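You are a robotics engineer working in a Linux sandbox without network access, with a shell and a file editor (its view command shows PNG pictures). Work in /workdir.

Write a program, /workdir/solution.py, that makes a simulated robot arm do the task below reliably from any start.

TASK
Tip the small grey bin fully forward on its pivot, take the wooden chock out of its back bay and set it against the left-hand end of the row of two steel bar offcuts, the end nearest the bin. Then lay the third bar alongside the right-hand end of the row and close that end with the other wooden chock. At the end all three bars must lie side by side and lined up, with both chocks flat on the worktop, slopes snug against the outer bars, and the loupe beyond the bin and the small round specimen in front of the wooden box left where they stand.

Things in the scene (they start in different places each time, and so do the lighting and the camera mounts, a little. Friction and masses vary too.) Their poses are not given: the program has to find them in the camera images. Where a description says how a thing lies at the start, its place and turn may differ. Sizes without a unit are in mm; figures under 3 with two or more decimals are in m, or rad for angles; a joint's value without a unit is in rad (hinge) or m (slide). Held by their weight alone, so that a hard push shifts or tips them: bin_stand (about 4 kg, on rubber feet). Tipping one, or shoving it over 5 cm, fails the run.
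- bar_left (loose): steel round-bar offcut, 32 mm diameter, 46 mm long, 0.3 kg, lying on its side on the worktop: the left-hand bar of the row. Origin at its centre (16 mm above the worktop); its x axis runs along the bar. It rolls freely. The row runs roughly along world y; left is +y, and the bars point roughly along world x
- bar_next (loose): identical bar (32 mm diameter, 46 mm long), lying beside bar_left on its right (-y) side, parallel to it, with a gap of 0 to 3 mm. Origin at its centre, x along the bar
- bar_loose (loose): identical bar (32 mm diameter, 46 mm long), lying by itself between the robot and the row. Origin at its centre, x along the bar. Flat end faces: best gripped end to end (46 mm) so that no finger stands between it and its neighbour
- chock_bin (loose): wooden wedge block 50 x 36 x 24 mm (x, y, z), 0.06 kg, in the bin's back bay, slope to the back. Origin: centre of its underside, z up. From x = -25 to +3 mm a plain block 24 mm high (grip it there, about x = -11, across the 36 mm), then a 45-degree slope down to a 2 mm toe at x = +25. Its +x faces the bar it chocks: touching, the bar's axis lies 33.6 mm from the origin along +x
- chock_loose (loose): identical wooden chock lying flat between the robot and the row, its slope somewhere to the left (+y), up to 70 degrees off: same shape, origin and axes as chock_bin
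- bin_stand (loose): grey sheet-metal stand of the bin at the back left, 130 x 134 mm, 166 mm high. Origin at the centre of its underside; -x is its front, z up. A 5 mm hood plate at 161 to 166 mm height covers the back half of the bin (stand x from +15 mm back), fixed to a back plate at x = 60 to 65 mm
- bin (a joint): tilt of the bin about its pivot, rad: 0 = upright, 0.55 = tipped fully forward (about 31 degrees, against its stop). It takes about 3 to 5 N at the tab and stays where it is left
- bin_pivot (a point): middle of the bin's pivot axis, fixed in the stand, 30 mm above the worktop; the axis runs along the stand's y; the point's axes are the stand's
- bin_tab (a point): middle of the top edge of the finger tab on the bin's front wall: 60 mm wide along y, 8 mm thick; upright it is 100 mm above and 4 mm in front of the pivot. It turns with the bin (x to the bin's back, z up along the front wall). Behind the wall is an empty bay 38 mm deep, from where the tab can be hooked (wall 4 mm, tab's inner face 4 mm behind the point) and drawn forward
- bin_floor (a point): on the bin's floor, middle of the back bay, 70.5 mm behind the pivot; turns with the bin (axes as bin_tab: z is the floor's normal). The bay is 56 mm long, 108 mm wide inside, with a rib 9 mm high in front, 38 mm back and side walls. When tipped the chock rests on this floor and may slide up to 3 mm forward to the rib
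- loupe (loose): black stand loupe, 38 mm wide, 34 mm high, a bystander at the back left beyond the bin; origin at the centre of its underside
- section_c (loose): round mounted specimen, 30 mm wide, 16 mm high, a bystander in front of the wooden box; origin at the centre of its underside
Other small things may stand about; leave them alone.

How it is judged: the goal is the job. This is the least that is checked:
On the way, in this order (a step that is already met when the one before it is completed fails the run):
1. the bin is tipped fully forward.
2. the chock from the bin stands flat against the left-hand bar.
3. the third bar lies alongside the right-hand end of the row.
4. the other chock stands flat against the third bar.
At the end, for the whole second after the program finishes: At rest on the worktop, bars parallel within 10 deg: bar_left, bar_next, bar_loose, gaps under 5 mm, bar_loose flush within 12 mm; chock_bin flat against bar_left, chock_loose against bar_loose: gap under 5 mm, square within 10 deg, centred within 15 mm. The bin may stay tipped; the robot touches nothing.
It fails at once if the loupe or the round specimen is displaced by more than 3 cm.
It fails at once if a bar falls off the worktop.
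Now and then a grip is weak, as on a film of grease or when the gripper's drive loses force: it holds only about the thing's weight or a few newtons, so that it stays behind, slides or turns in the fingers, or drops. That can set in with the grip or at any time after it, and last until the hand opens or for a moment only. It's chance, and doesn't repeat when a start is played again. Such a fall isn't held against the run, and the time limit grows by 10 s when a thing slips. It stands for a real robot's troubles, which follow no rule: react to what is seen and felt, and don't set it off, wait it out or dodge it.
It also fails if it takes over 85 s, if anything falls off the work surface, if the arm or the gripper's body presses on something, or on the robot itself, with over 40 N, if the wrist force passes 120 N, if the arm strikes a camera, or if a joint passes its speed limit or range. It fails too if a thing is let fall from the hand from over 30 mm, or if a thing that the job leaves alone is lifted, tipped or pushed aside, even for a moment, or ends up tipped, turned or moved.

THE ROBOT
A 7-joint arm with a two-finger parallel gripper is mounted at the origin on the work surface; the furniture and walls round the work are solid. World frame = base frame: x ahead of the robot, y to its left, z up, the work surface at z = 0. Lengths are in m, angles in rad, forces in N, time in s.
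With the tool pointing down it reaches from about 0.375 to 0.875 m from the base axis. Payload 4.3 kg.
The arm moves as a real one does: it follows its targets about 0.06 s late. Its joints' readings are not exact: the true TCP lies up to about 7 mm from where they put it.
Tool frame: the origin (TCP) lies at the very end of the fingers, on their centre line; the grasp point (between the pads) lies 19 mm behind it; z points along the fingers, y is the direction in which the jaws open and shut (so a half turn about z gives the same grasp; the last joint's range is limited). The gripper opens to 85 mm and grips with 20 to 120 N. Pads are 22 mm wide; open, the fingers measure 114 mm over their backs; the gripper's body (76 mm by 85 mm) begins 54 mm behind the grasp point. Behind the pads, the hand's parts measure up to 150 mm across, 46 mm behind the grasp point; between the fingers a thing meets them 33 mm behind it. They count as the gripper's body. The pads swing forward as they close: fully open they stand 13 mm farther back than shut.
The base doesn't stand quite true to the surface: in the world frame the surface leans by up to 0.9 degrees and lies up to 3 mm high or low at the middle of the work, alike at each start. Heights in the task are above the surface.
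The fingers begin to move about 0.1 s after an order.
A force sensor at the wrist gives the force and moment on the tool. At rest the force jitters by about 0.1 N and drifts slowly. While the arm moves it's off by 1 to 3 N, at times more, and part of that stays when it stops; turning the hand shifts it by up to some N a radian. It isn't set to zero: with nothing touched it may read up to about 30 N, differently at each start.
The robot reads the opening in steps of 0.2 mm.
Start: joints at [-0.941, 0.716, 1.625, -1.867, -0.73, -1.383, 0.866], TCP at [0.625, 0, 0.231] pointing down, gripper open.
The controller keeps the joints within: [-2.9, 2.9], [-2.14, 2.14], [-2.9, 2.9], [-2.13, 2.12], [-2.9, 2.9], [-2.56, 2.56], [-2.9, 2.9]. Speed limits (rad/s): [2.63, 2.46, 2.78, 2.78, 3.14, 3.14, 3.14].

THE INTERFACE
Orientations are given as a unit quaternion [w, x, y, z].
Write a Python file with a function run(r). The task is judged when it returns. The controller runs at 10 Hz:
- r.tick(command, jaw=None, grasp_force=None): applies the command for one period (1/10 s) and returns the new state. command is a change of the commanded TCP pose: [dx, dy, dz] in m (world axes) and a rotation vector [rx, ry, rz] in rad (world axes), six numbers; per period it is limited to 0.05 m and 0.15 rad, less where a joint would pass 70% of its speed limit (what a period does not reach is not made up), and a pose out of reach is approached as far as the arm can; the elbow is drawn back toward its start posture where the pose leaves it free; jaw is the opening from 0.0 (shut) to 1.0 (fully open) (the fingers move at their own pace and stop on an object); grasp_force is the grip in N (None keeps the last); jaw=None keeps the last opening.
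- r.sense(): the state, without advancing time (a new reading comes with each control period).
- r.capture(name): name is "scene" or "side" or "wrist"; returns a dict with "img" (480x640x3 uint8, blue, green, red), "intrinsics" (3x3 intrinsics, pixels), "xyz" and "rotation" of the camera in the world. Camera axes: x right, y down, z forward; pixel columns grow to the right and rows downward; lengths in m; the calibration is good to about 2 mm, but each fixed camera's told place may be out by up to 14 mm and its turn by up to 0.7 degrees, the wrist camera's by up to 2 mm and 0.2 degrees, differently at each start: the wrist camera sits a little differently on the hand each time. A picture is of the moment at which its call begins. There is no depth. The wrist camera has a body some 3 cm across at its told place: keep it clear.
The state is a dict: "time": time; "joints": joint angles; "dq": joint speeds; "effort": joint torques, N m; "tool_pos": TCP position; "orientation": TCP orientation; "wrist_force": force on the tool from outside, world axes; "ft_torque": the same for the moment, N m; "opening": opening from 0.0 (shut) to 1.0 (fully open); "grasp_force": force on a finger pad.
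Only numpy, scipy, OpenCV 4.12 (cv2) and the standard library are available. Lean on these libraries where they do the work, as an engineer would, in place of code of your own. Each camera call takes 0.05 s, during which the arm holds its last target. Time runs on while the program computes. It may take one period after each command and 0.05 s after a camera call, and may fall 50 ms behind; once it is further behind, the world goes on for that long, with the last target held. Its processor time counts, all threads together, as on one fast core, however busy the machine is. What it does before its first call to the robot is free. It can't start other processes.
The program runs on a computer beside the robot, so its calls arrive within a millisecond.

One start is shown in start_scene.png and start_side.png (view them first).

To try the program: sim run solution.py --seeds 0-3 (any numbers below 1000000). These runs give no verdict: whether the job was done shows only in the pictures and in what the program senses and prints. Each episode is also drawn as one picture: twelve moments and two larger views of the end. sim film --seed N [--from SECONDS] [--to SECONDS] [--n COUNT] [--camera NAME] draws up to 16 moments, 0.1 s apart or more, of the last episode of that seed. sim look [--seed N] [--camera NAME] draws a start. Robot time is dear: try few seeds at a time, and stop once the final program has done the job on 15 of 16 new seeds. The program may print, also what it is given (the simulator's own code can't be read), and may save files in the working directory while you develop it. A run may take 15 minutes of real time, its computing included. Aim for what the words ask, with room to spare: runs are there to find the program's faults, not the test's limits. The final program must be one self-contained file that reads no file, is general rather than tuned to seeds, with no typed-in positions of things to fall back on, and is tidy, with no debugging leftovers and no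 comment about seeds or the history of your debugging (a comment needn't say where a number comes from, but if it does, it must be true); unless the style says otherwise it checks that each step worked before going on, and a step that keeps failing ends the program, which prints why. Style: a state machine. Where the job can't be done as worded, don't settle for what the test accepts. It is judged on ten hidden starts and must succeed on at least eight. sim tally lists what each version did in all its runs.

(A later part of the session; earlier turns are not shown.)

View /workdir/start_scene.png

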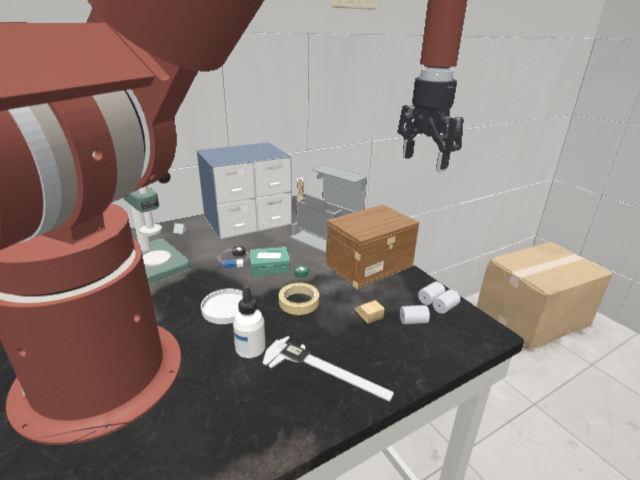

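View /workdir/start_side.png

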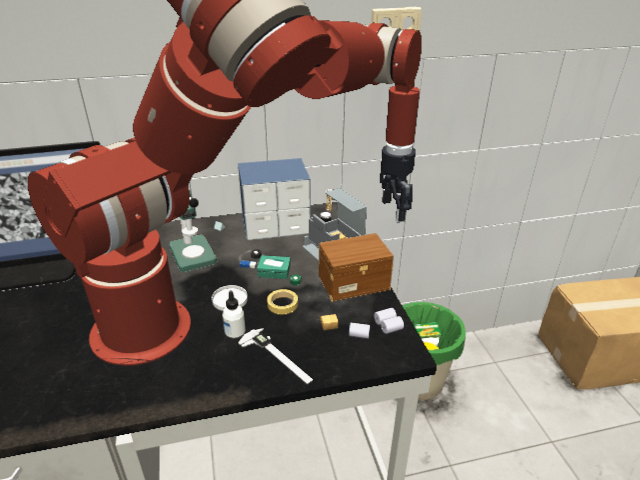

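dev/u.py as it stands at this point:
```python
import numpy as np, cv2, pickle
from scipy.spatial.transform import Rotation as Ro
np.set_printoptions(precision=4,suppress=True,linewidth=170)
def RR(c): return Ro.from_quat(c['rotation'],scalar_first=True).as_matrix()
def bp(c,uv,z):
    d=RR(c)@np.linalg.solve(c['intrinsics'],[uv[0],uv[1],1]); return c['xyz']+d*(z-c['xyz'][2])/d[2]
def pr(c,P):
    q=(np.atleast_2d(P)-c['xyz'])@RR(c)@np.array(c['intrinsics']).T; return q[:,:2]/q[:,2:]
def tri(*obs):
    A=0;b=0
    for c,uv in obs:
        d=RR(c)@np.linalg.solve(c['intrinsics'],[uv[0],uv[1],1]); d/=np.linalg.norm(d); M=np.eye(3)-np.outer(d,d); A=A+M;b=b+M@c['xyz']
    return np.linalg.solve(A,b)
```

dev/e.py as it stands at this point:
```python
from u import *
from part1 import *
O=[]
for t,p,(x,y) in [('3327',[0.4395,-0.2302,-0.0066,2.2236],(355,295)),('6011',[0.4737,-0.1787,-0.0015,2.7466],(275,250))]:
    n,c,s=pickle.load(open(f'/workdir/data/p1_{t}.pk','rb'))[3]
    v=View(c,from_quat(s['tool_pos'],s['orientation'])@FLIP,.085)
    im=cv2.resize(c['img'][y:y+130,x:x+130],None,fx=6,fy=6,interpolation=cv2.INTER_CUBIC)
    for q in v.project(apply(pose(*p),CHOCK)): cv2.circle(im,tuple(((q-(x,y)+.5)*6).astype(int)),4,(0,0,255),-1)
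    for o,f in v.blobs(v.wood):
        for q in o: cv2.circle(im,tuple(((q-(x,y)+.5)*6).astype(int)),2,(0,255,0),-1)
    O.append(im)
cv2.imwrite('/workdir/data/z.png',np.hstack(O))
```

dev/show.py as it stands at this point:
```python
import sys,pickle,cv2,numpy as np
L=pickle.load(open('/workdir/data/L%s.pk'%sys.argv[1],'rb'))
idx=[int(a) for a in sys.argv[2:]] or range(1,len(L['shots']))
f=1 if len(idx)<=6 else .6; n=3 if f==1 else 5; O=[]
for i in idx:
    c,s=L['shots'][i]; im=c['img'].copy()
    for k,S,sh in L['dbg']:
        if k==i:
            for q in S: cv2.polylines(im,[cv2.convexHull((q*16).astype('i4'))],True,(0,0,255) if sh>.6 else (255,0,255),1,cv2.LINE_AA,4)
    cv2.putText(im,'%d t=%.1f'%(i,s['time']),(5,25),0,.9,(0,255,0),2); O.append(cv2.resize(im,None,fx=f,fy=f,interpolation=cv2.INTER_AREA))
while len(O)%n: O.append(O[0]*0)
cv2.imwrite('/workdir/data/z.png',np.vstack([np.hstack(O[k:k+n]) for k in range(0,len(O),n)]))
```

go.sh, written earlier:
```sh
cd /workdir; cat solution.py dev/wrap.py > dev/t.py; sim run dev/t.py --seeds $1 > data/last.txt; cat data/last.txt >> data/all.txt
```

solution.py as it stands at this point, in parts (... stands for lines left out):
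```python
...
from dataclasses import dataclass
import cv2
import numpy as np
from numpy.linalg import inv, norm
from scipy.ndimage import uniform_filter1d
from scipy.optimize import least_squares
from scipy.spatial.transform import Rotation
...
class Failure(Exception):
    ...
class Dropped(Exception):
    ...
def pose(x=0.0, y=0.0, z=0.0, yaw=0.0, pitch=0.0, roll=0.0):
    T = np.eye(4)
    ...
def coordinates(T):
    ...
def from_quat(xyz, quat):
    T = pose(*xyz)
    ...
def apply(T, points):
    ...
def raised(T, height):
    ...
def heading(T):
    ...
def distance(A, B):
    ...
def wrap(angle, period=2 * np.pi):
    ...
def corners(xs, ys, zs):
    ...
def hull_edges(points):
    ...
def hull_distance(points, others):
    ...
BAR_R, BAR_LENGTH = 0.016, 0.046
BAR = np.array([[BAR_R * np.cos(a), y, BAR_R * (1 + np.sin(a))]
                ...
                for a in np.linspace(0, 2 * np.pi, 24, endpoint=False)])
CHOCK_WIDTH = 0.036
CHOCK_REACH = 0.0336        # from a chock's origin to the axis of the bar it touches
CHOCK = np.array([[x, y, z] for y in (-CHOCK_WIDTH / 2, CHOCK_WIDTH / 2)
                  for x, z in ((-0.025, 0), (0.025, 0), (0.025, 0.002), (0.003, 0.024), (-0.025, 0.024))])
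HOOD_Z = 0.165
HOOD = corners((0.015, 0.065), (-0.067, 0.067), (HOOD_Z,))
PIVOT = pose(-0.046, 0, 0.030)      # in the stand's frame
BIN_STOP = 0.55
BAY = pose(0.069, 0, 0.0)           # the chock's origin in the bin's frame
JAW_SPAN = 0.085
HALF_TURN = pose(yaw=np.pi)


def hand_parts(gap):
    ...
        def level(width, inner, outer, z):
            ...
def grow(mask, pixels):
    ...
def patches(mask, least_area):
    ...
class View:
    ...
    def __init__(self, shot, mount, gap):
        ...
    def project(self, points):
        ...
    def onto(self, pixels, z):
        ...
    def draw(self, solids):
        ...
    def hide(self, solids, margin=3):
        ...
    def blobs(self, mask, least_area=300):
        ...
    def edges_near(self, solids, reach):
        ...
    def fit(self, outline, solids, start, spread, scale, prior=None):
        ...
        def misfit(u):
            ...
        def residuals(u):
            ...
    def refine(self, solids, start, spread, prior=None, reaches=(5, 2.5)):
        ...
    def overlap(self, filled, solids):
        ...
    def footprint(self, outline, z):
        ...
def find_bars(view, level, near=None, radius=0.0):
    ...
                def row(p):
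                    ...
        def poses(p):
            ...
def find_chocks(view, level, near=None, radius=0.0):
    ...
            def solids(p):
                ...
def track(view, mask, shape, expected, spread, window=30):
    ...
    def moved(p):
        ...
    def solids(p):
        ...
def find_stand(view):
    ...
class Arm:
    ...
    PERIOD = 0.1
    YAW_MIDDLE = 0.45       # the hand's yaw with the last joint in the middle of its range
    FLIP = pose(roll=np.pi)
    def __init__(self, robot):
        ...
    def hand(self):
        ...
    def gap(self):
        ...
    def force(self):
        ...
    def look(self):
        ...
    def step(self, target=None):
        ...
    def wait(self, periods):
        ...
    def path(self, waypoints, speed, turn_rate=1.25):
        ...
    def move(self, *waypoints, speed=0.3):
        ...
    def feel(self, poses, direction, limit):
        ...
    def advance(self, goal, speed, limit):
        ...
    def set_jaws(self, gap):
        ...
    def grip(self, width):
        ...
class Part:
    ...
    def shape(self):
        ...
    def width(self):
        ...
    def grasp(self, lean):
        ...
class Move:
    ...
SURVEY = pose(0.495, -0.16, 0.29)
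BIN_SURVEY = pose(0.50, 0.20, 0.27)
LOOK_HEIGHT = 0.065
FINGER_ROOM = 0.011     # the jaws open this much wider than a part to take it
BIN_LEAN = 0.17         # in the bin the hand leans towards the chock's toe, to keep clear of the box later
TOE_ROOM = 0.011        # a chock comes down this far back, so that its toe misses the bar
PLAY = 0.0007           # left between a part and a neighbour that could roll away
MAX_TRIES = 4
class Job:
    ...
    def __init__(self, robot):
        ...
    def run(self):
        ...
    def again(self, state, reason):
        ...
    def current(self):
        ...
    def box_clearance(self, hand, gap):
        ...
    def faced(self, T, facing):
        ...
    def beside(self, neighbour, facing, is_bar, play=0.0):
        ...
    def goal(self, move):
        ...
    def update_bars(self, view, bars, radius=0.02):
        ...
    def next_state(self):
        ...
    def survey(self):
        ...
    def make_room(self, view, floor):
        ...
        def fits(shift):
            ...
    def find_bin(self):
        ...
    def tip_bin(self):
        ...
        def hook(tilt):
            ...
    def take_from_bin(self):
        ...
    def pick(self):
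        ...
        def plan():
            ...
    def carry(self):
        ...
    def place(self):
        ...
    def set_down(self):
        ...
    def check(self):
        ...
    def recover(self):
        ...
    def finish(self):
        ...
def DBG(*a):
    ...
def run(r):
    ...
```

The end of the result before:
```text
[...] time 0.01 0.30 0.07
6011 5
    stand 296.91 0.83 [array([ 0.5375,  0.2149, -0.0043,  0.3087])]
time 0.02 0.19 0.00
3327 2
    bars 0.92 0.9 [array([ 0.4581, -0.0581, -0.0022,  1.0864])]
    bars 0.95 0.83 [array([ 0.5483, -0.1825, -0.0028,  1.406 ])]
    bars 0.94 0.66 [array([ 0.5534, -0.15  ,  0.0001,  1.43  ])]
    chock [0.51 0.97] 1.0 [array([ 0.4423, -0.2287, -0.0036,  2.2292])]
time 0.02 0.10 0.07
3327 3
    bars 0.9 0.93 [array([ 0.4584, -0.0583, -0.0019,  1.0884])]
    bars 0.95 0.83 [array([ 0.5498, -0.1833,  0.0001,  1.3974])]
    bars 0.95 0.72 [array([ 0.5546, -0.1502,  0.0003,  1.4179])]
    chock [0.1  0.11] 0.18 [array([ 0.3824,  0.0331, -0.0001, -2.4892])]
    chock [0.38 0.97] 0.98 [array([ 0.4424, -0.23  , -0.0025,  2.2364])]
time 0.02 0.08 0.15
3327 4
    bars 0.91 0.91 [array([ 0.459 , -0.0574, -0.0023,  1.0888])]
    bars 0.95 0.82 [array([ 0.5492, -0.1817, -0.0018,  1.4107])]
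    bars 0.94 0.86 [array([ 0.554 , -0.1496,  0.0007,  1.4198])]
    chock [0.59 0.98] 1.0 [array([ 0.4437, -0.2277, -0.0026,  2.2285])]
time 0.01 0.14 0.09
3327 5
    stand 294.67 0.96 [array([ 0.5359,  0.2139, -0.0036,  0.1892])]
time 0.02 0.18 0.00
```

```bash
cd /workdir/dev; cat > e.py <<'E'
import sys; sys.path.insert(0,'/workdir')
from u import *
from solution import *
O=[]
for t in ['4050','6011','3327']:
    D=pickle.load(open(f'/workdir/data/p1_{t}.pk','rb'))
    V=[View(c,inv(from_quat(s['tool_pos'],s['orientation'])@Arm.FLIP)@from_quat(c['xyz'],c['rotation']),.085) for n,c,s in D[5:7]]
    st=find_stand(V[0]); v=V[1]; v.hide([apply(st,HOOD)])
    T=track(v,v.wood,CHOCK,st@PIVOT@BAY,[.01,.02,.02,.2,0,0],60); print(coordinates(inv(st)@T))
    row=[]
    for k in (0,1):
        im=cv2.resize(D[5+k][1]['img'][60:320,280:560],None,fx=2,fy=2)
        for P in (corners((-.008,0),(-.03,.03),(.1,)),corners((0,.038,.0425,.0985),(-.054,.054),(0,)),apply(inv(st@PIVOT)@T,CHOCK)):
            for q in V[k].project(apply(st@PIVOT,P)): cv2.circle(im,tuple(((q-(280,60)+.5)*2).astype(int)),2,(0,0,255),-1)
        row.append(im)
    O.append(np.vstack(row))
cv2.imwrite('/workdir/data/z.png',np.hstack(O))
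E
python3 e.py
```

View /workdir/data/z.png

```text
[ 0.0265 -0.007   0.0275  0.0075  0.      0.    ]
[ 0.0247  0.0018  0.0292 -0.0015  0.      0.    ]
[ 0.0255 -0.001   0.0263  0.0071  0.      0.    ]
```

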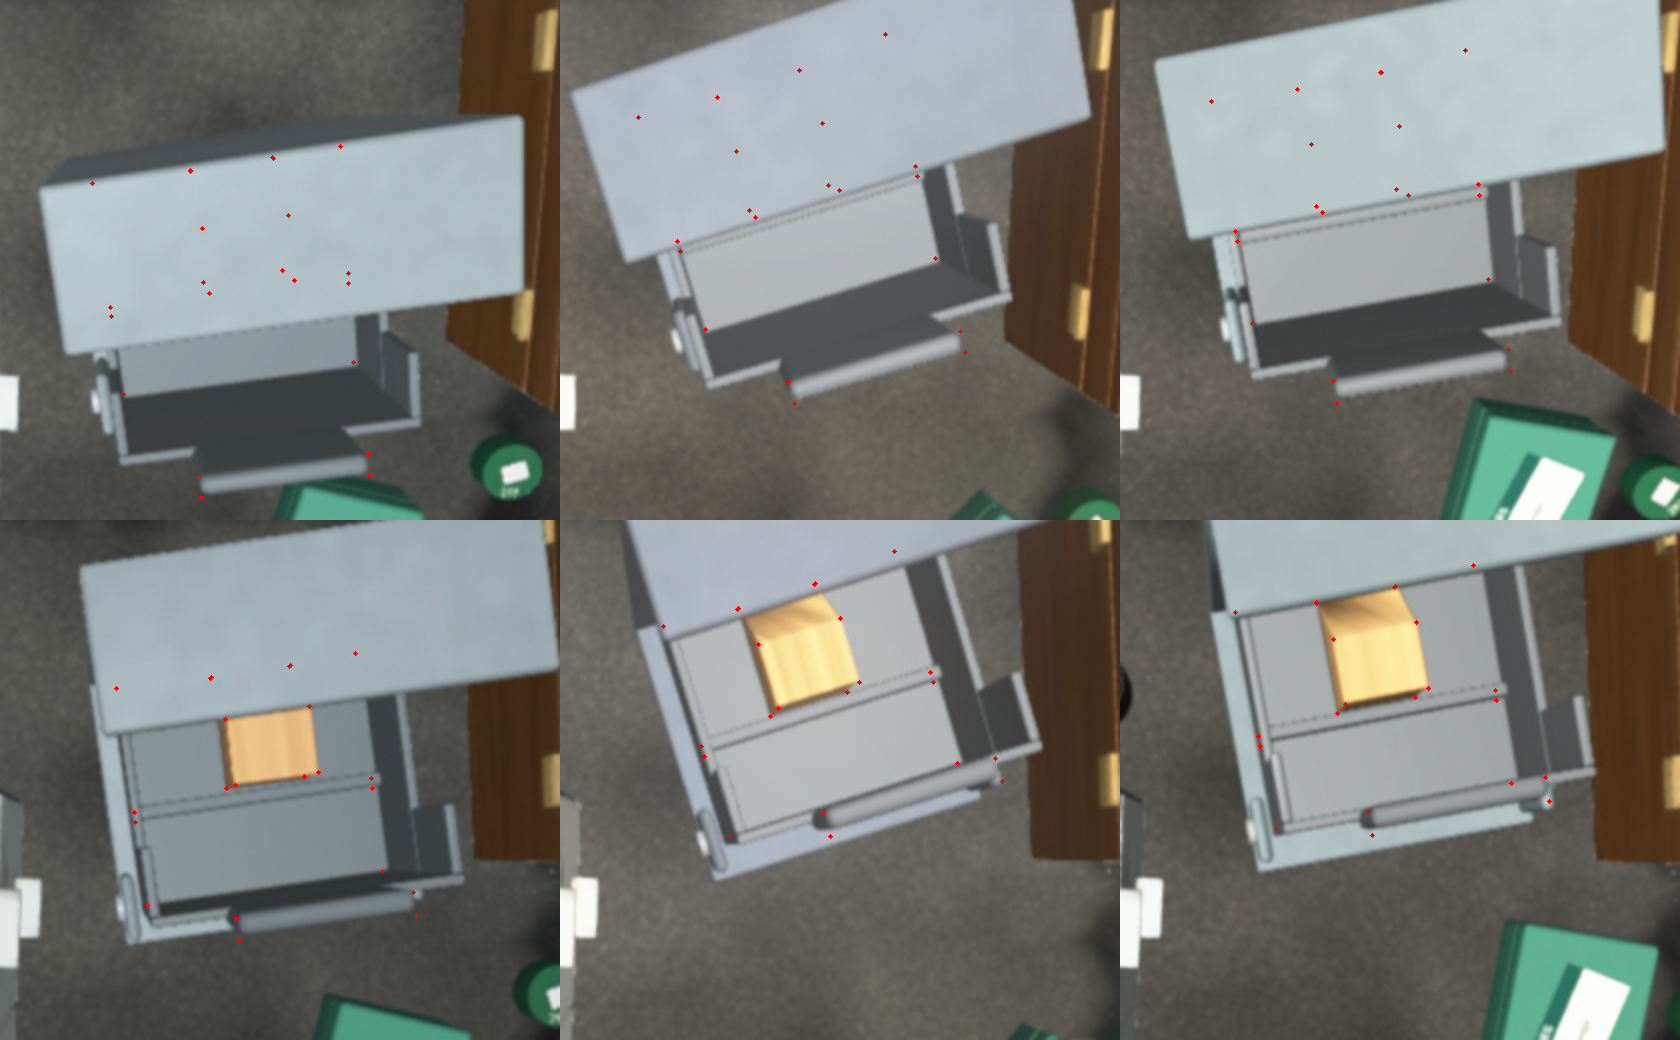

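```bash
cd /workdir; sed -i 's/PIVOT = pose(-0.046/PIVOT = pose(-0.045/' solution.py; bash dev/go.sh 2; cat data/last.txt; python3 dev/show.py 03327
```

View /workdir/data/z.png

```text
seed 2: stopped at 35.87 s: the force at the wrist passed 120 N (35.87 s, 0.12 s of it while the program computed)
  peaks (forces smoothed over 0.04 s; joint_speed as a share of its limit): {'wrist_N': 120.69, 'joint_speed': 0.84}
  printed:
    TAG 03327
      0.1 s  survey
            miss 1.3 [ 1.2262 -1.7183  1.9373 -3.8011 -5.3074 -3.0306] [-1.6022  0.5214  2.0312 -2.0712 -0.481  -1.3445  0.607 ]
            miss 1.8 [-0.7927  2.5701 -1.7764  5.3521  4.656   3.3432] [-1.5892  0.5288  2.0235 -2.074  -0.4786 -1.3478  0.6048]
            miss 2.3 [-1.6274 -0.846  -0.8022 -0.5881  3.2236  0.6203] [-1.5977  0.5262  2.0265 -2.074  -0.4786 -1.3478  0.6048]
            miss 2.8 [-0.9144 -0.9449  0.0163 -0.9395  1.3193 -3.1004] [-1.5978  0.5239  2.0284 -2.074  -0.4804 -1.3478  0.6072]
           1 bars 0.93 0.91 [array([ 0.4584, -0.0584, -0.0024,  1.0868,  0.    ])]
           1 bars 0.97 1.0 [array([ 0.5493, -0.182 ,  0.0023,  1.4   ,  0.    ]), array([ 0.5537, -0.1498,  0.0023,  1.4126,  0.    ])]
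           1 chock [0.71 0.97] 1.0 [array([ 0.4446, -0.2286, -0.0001,  2.2347,  0.    ])]
    shift 0.0
      2.8 s  find_bin
            miss 4.6 [-0.8176  5.5023  1.2129  7.6367 -4.1532  1.6362] [-0.7531  0.3765  1.7026 -2.0339 -0.4067 -1.1861  1.1105]
            miss 5.1 [  2.0807  -6.5166  -0.3477 -11.239    0.9568  -3.8175] [-0.7676  0.3798  1.696  -2.0339 -0.4087 -1.1919  1.1094]
            miss 5.6 [ 0.0535 -0.2415  0.1052  2.0928  0.4567 -1.8621] [-0.7588  0.3808  1.7    -2.0336 -0.4087 -1.1919  1.1086]
           2 stand 293.78 0.92 [array([ 0.5358,  0.2141, -0.0046,  0.1884,  0.    ])]
      5.6 s  tip_bin
            miss 6.7 [ 0.1423  7.2665 -0.4925 14.1101 -0.7188  4.3374] [-0.3968  0.5392  1.2233 -2.1216 -0.6443 -0.9256  0.9949]
            miss 7.2 [  0.7616  -8.0263   1.1246 -13.6825  -0.3171  -5.1414] [-0.4095  0.5281  1.2076 -2.1216 -0.6366 -0.9256  0.9918]
            miss 7.7 [-0.5419  2.0817 -0.3177  1.738   0.9166  2.2564] [-0.3976  0.5332  1.2114 -2.1216 -0.6366 -0.9221  0.9916]
            miss 8.2 [-0.5776  2.1249 -0.399   2.2719  1.0828  2.3932] [-0.3976  0.5334  1.2115 -2.1216 -0.6366 -0.9221  0.9911]
    tilt 0.5233170992914414 False True
     10.9 s  take_from_bin
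            miss 11.7 [ 1.4463  3.7692  3.4402  3.9028 -5.5551  2.0092] [ 0.5814  0.3466 -0.0096 -2.1202 -0.1529 -0.488   0.5086]
            miss 12.2 [ -0.2304 -10.166   -3.7961 -10.2702   5.6532  -8.2196] [ 0.5562  0.3606 -0.0106 -2.1237 -0.1548 -0.4829  0.5002]
            miss 12.7 [-0.3591  5.5504  0.6882  7.9938 -2.3202  4.8452] [ 0.5781  0.3503 -0.0034 -2.1237 -0.1515 -0.4828  0.5058]
            miss 13.2 [-0.7118 -1.2408 -0.1405 -3.3668  1.3518 -0.8266] [ 0.57    0.3523 -0.0075 -2.1237 -0.1515 -0.4855  0.5059]
           3 track [-0.0023 -0.0009 -0.0071 -0.0075] 0.96 0.82 [array([ 0.5513,  0.2162,  0.0542,  0.1796, -0.55  ])]
            miss 14.2 [-2.9918 -5.7279 -2.1869 -6.8766  7.5905 -8.3153] [ 0.7369  0.6156 -0.2365 -2.1236 -0.0776 -0.0703  0.4701]
            miss 14.7 [ 2.1556  4.1792  2.4256  2.3849 -5.4022  7.0291] [ 0.7432  0.6026 -0.2304 -2.1236 -0.0776 -0.0658  0.4677]
            miss 15.2 [-0.1569  2.073  -1.0585  3.0958  0.3934  1.5583] [ 0.7432  0.6121 -0.2323 -2.1218 -0.0776 -0.0658  0.4677]
            miss 15.7 [ 1.0918 -1.5847 -0.0516 -0.3495 -2.0355 -1.3585] [ 0.7407  0.6105 -0.2363 -2.1218 -0.0738 -0.0658  0.4624]
            miss 17.3 [ 2.9045 -1.0778  3.9236 -3.8156 -6.6042  1.1572] [ 0.7177  0.6565 -0.2224 -2.0982 -0.0529 -0.0363  0.4401]
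            miss 17.6 [-6.4438 -2.7899 -4.6953  1.1951 11.8533 -6.89  ] [ 0.7176  0.6771 -0.2201 -2.0982 -0.0529 -0.0363  0.4401]
            miss 17.9 [ 4.7503  2.894   2.1338  0.1823 -7.593   5.1644] [ 0.7176  0.6598 -0.218  -2.0926 -0.0535 -0.0363  0.4396]
            miss 18.2 [ 2.0525  1.0355 -0.6436  4.649  -1.9204  1.4548] [ 0.7161  0.6664 -0.218  -2.0926 -0.0534 -0.0363  0.4349]
            miss 20.9 [  2.9226  -4.1873  -2.5572  -7.0276   5.2865 -10.8757] [-0.4941  0.6703  0.4194 -1.858  -0.1305 -0.6741  1.6847]
            miss 21.4 [-0.3874  2.6661  2.0773  3.4911 -2.0885  7.8811] [-0.5589  0.6535  0.5201 -1.8997 -0.2304 -0.6583  1.7784]
            miss 21.9 [ 0.3353  1.4764  0.7284 -0.6353  0.1764  4.2432] [-0.6078  0.655   0.5839 -1.9233 -0.2851 -0.6606  1.8336]
     21.9 s  place
           5 track [ 0.0017  0.0003 -0.0145  0.109 ] 0.98 0.81 [array([ 0.5624, -0.1075,  0.0335, -1.7299,  0.1091])]
           5 bars 0.97 0.98 [array([ 0.5581, -0.1499,  0.0018,  1.4055,  0.    ])]
           5 bars 0.99 0.93 [array([ 0.5534, -0.182 ,  0.0011,  1.3971,  0.    ])]
            miss 22.8 [ 1.1223 -1.7235 -2.8697 -3.4929  1.8852 -4.8119] [-0.496   0.705   0.5226 -1.9426 -0.472  -0.6193  2.0548]
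            miss 23.3 [-1.5036  3.2076  3.1769  3.0962 -0.2626  8.8973] [-0.51    0.6936  0.5479 -1.9521 -0.4973 -0.6193  2.0777]
            miss 23.8 [ 0.8536 -1.456  -0.7203 -0.685  -1.1504 -3.8999] [-0.5257  0.7008  0.5647 -1.9586 -0.5135 -0.6288  2.0934]
     23.8 s  set_down
    touch True -0.005972637938817062 [ 0.563  -0.106   0.0009 -1.7362 -0.0027 -0.0064]
            miss 26.2 [ 1.2707 -0.926   0.8735 -1.4317 -1.1879 -1.957 ] [-0.6329  0.5965  0.6902 -1.958  -0.4583 -0.7516  2.0518]
     26.2 s  check
           8 bars 0.97 0.69 [array([ 0.5573, -0.1524,  0.0014,  1.4252,  0.    ])]
           8 bars 0.99 0.89 [array([ 0.5526, -0.1847,  0.0007,  1.3994,  0.    ])]
           8 track [ 0.0012 -0.0008 -0.0017  0.0047] 0.98 0.95 [array([ 0.5628, -0.1171, -0.0008, -1.7346,  0.0005])]
    check [ -1.4653   0.2747  -2.1772 -18.2156   0.45    -0.8432]
     26.2 s  pick
            miss 28.9 [-1.1956 -0.1463 -0.396   0.7348 -0.1317 -3.3246] [-0.1422  0.5302  0.1545 -2.1217 -0.1667 -0.4977 -0.9497]
           9 bars 0.97 1.0 [array([ 0.4613, -0.0647, -0.0023,  1.0886,  0.    ])]
            miss 30.0 [-2.7169  3.9008 -4.3438 -0.5258  1.6586  3.4707] [-0.1379  0.6063  0.1312 -2.1248 -0.1819 -0.4246 -0.9514]
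            miss 30.5 [ 2.6755 -3.3938  4.4034  2.6672 -4.1164 -9.7373] [-0.1379  0.5905  0.1368 -2.1147 -0.1819 -0.4365 -0.9508]
            miss 31.0 [ 0.0952  1.0025 -1.3071 -0.039   0.9258  3.3078] [-0.1379  0.6028  0.1346 -2.1147 -0.179  -0.4379 -0.9525]
     32.1 s  carry
            miss 32.9 [-1.592   0.4989  0.5902 -3.2986  0.8505  0.9543] [-0.1401  0.5778  0.1338 -2.1111 -0.1645 -0.4634 -0.9655]
            miss 34.1 [-1.7561 -3.0562 -1.633  -6.9233 -2.3473 -1.8706] [-0.5885  0.6849  0.4065 -1.8534 -0.4043 -0.6825 -1.3371]
            miss 34.6 [0.8823 3.6317 1.5719 4.624  3.8627 3.2885] [-0.6516  0.6666  0.4981 -1.9046 -0.4874 -0.6944 -1.2621]
            miss 35.1 [-0.2193  0.0812 -0.486  -0.5727 -0.4264  0.5157] [-0.7015  0.6726  0.5613 -1.9184 -0.5382 -0.7035 -1.214 ]
     35.1 s  place
           11 track [0.003  0.0029 0.0068] 0.84 0.72 [array([ 0.5445, -0.2137,  0.052 ,  1.3988, -0.0004])]
           11 bars 0.97 0.94 [array([ 0.5512, -0.1883,  0.0001,  1.3971,  0.    ])]
           11 bars 0.95 0.83 [array([ 0.5555, -0.1555,  0.0012,  1.4142,  0.    ])]
seed 2 drawn, picture: /workdir/pics/film_5_2.png
1 run
Traceback (most recent call last):
  File "/workdir/dev/show.py", line 2, in <module>
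    L=pickle.load(open('/workdir/data/L%s.pk'%sys.argv[1],'rb'))
                  ~~~~^^^^^^^^^^^^^^^^^^^^^^^^^^^^^^^^^^^^^^^^^
FileNotFoundError: [Errno 2] No such file or directory: '/workdir/data/L03327.pk'
```

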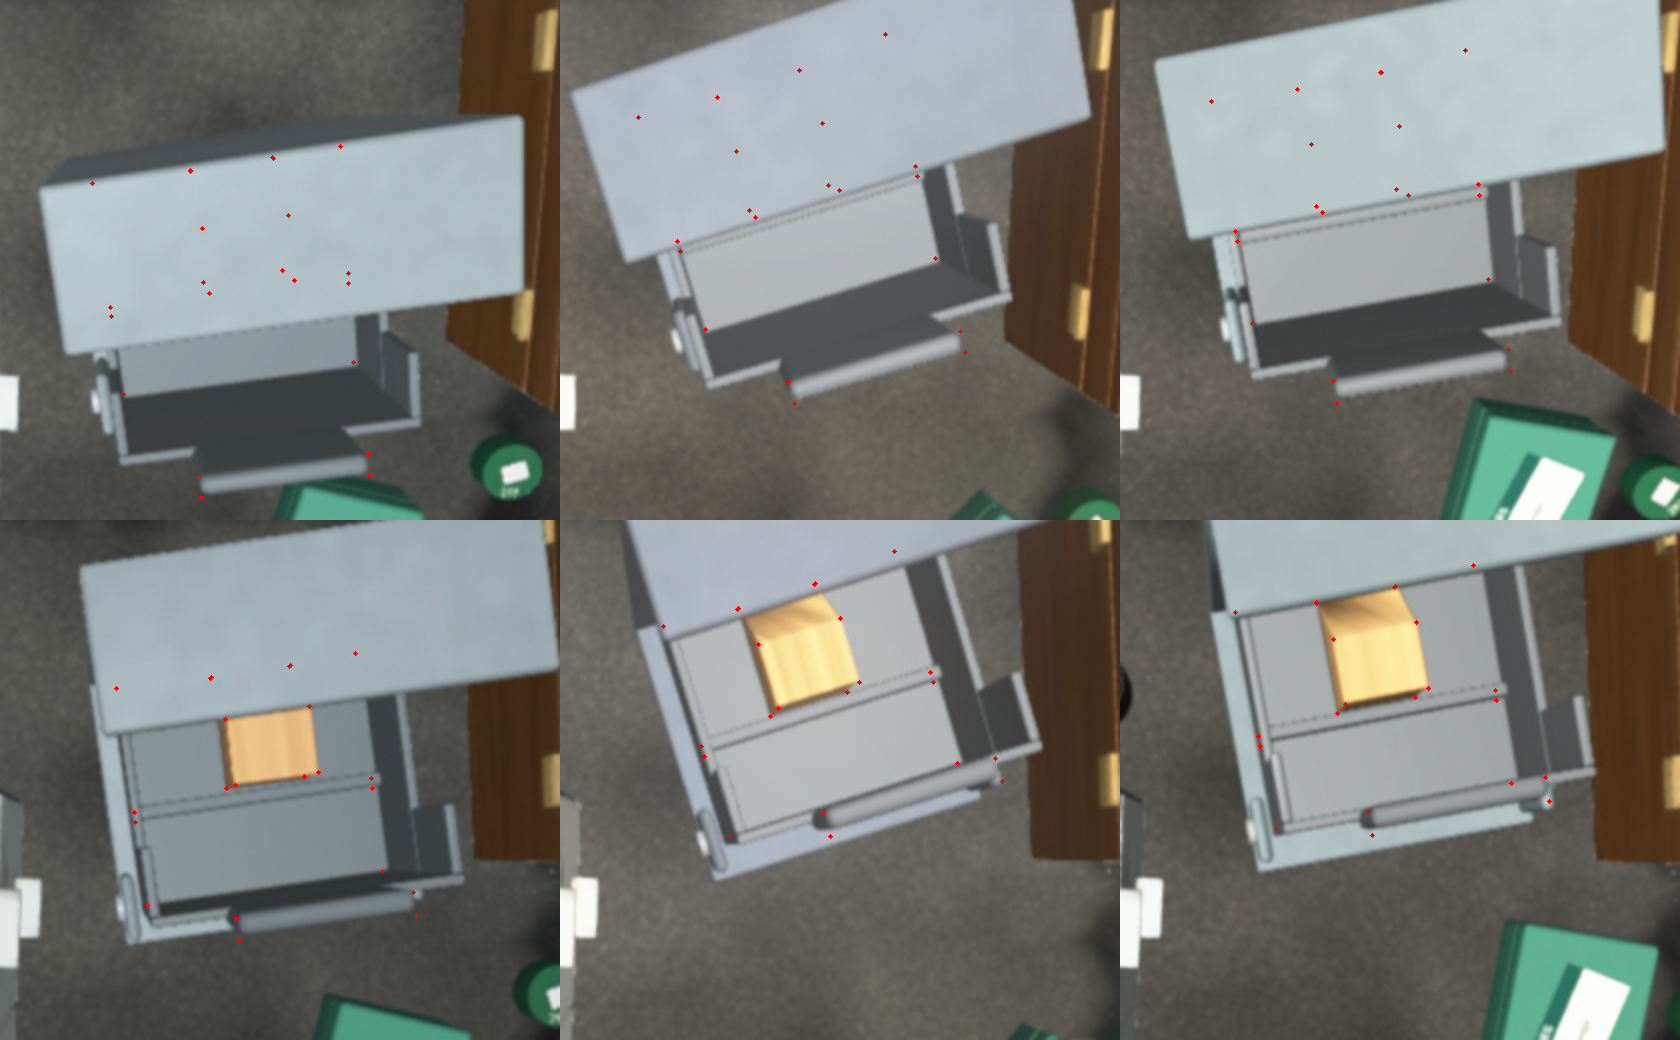

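```bash
cd /workdir; sim film --seed 2 --from 15.5 --to 23 --n 16 --camera wrist;  sim film --seed 2 --from 30.5 --to 35.9 --n 12 --camera wrist
```

View /workdir/pics/film_5_2.png

```text
picture: /workdir/pics/part_0_2.png
picture: /workdir/pics/part_1_2.png
```

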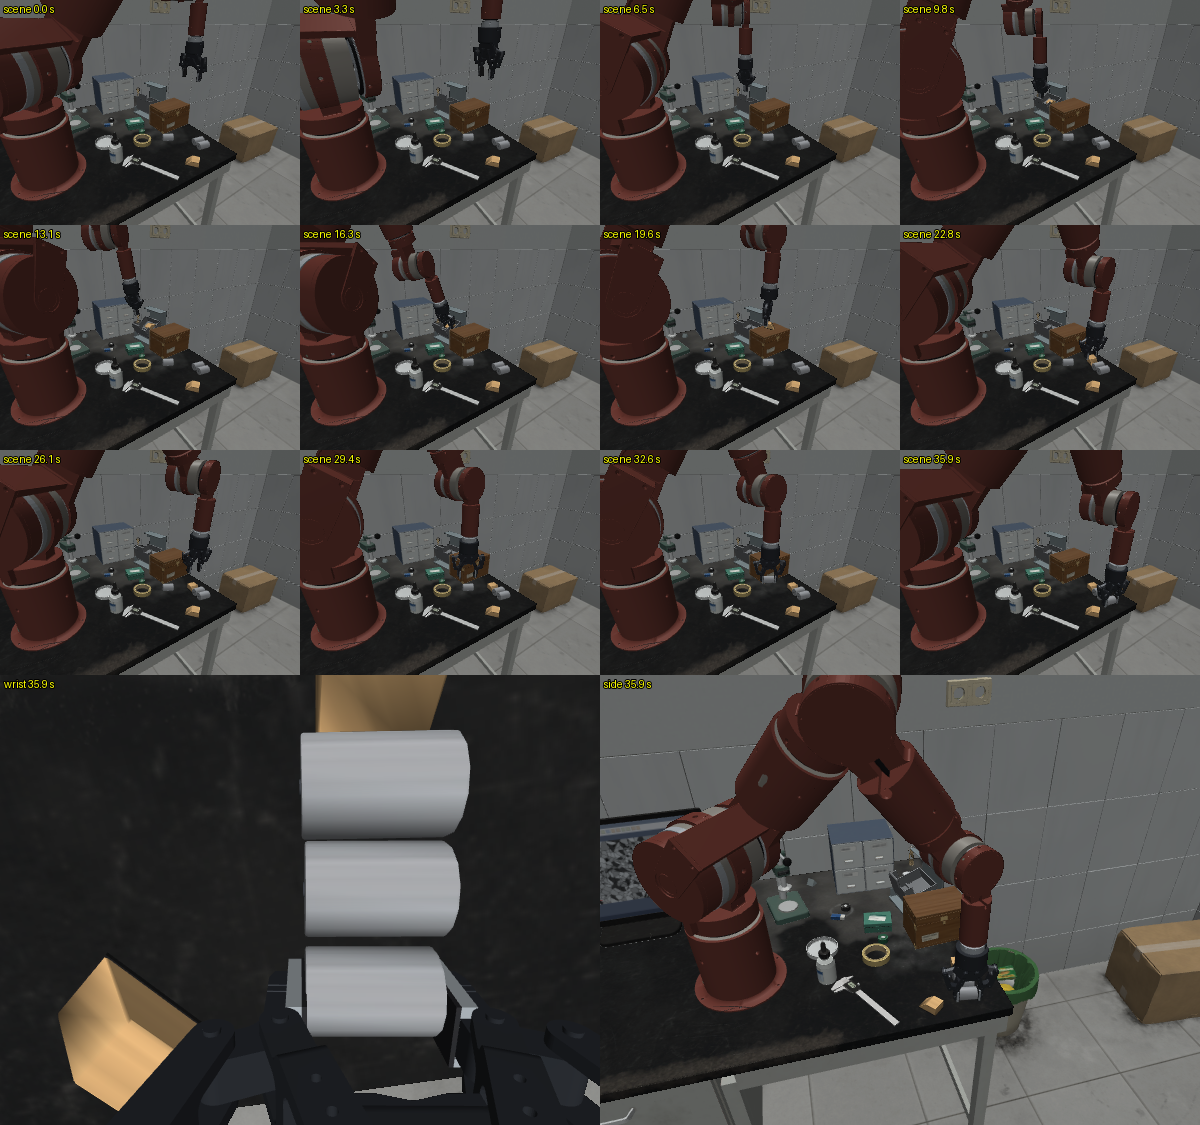

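View /workdir/pics/part_0_2.png

View /workdir/pics/part_1_2.png

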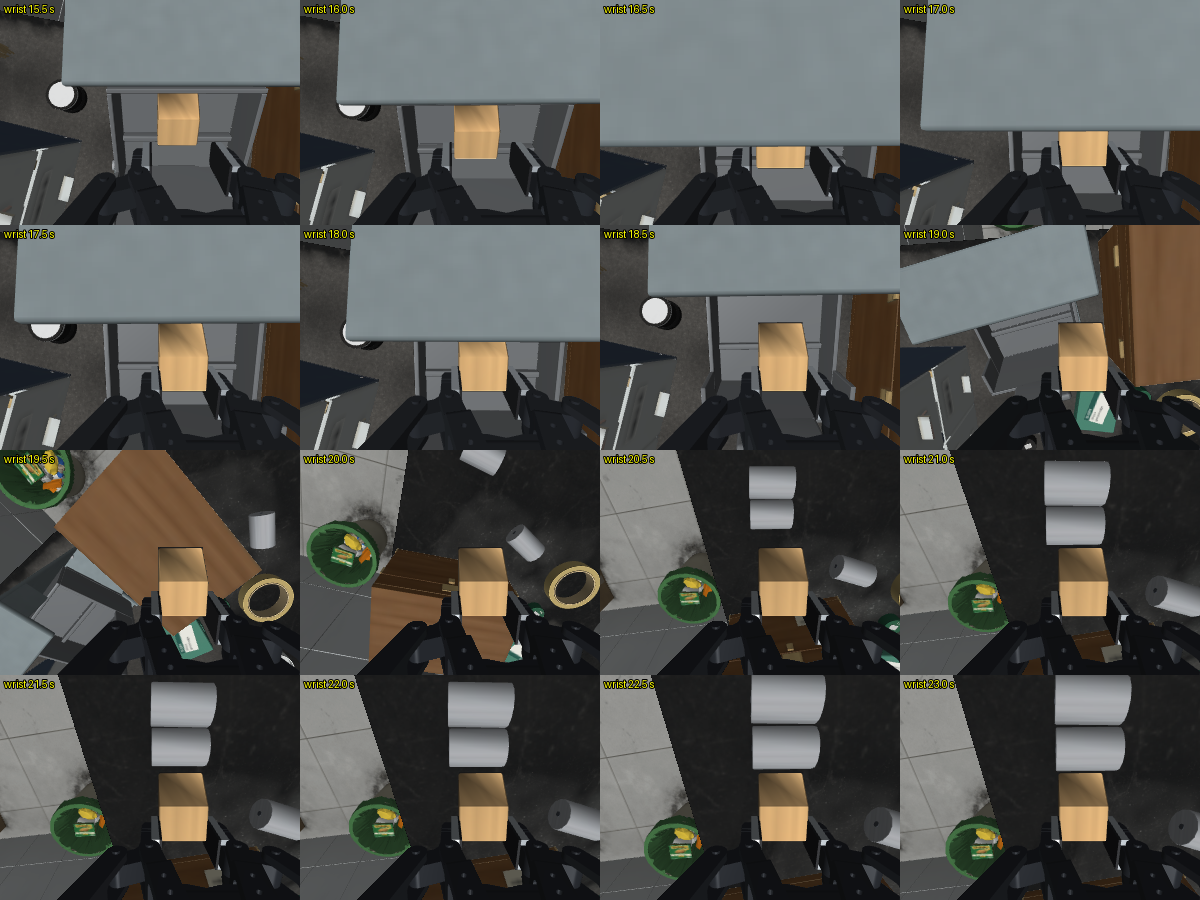

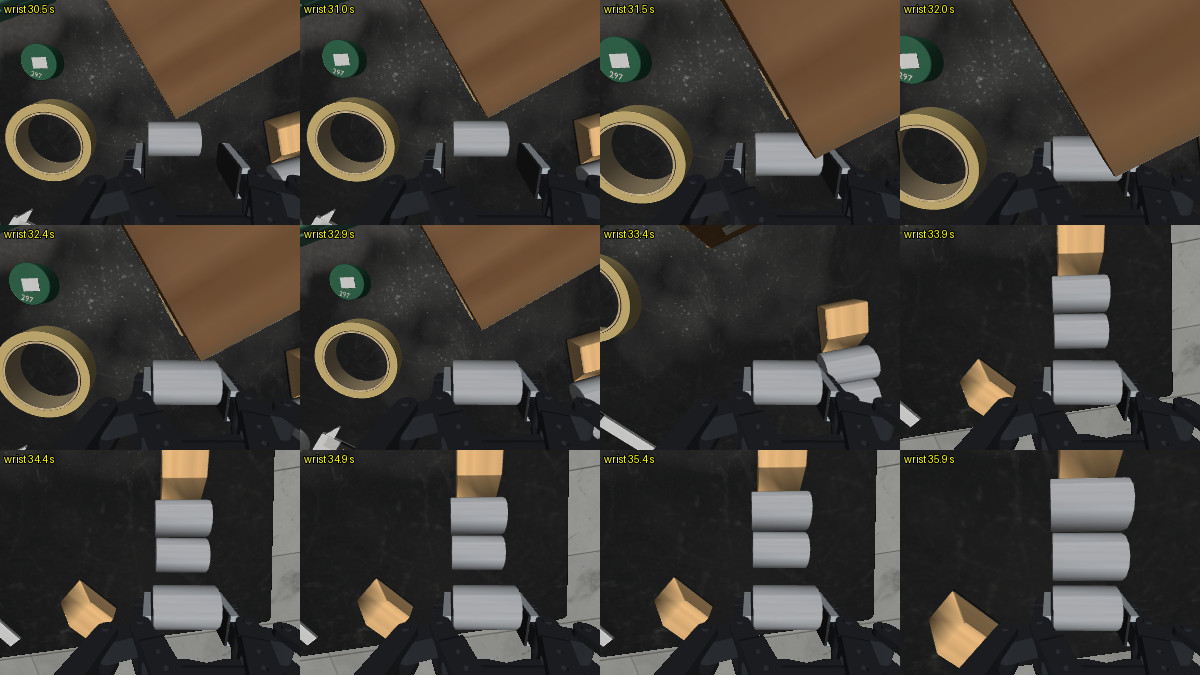

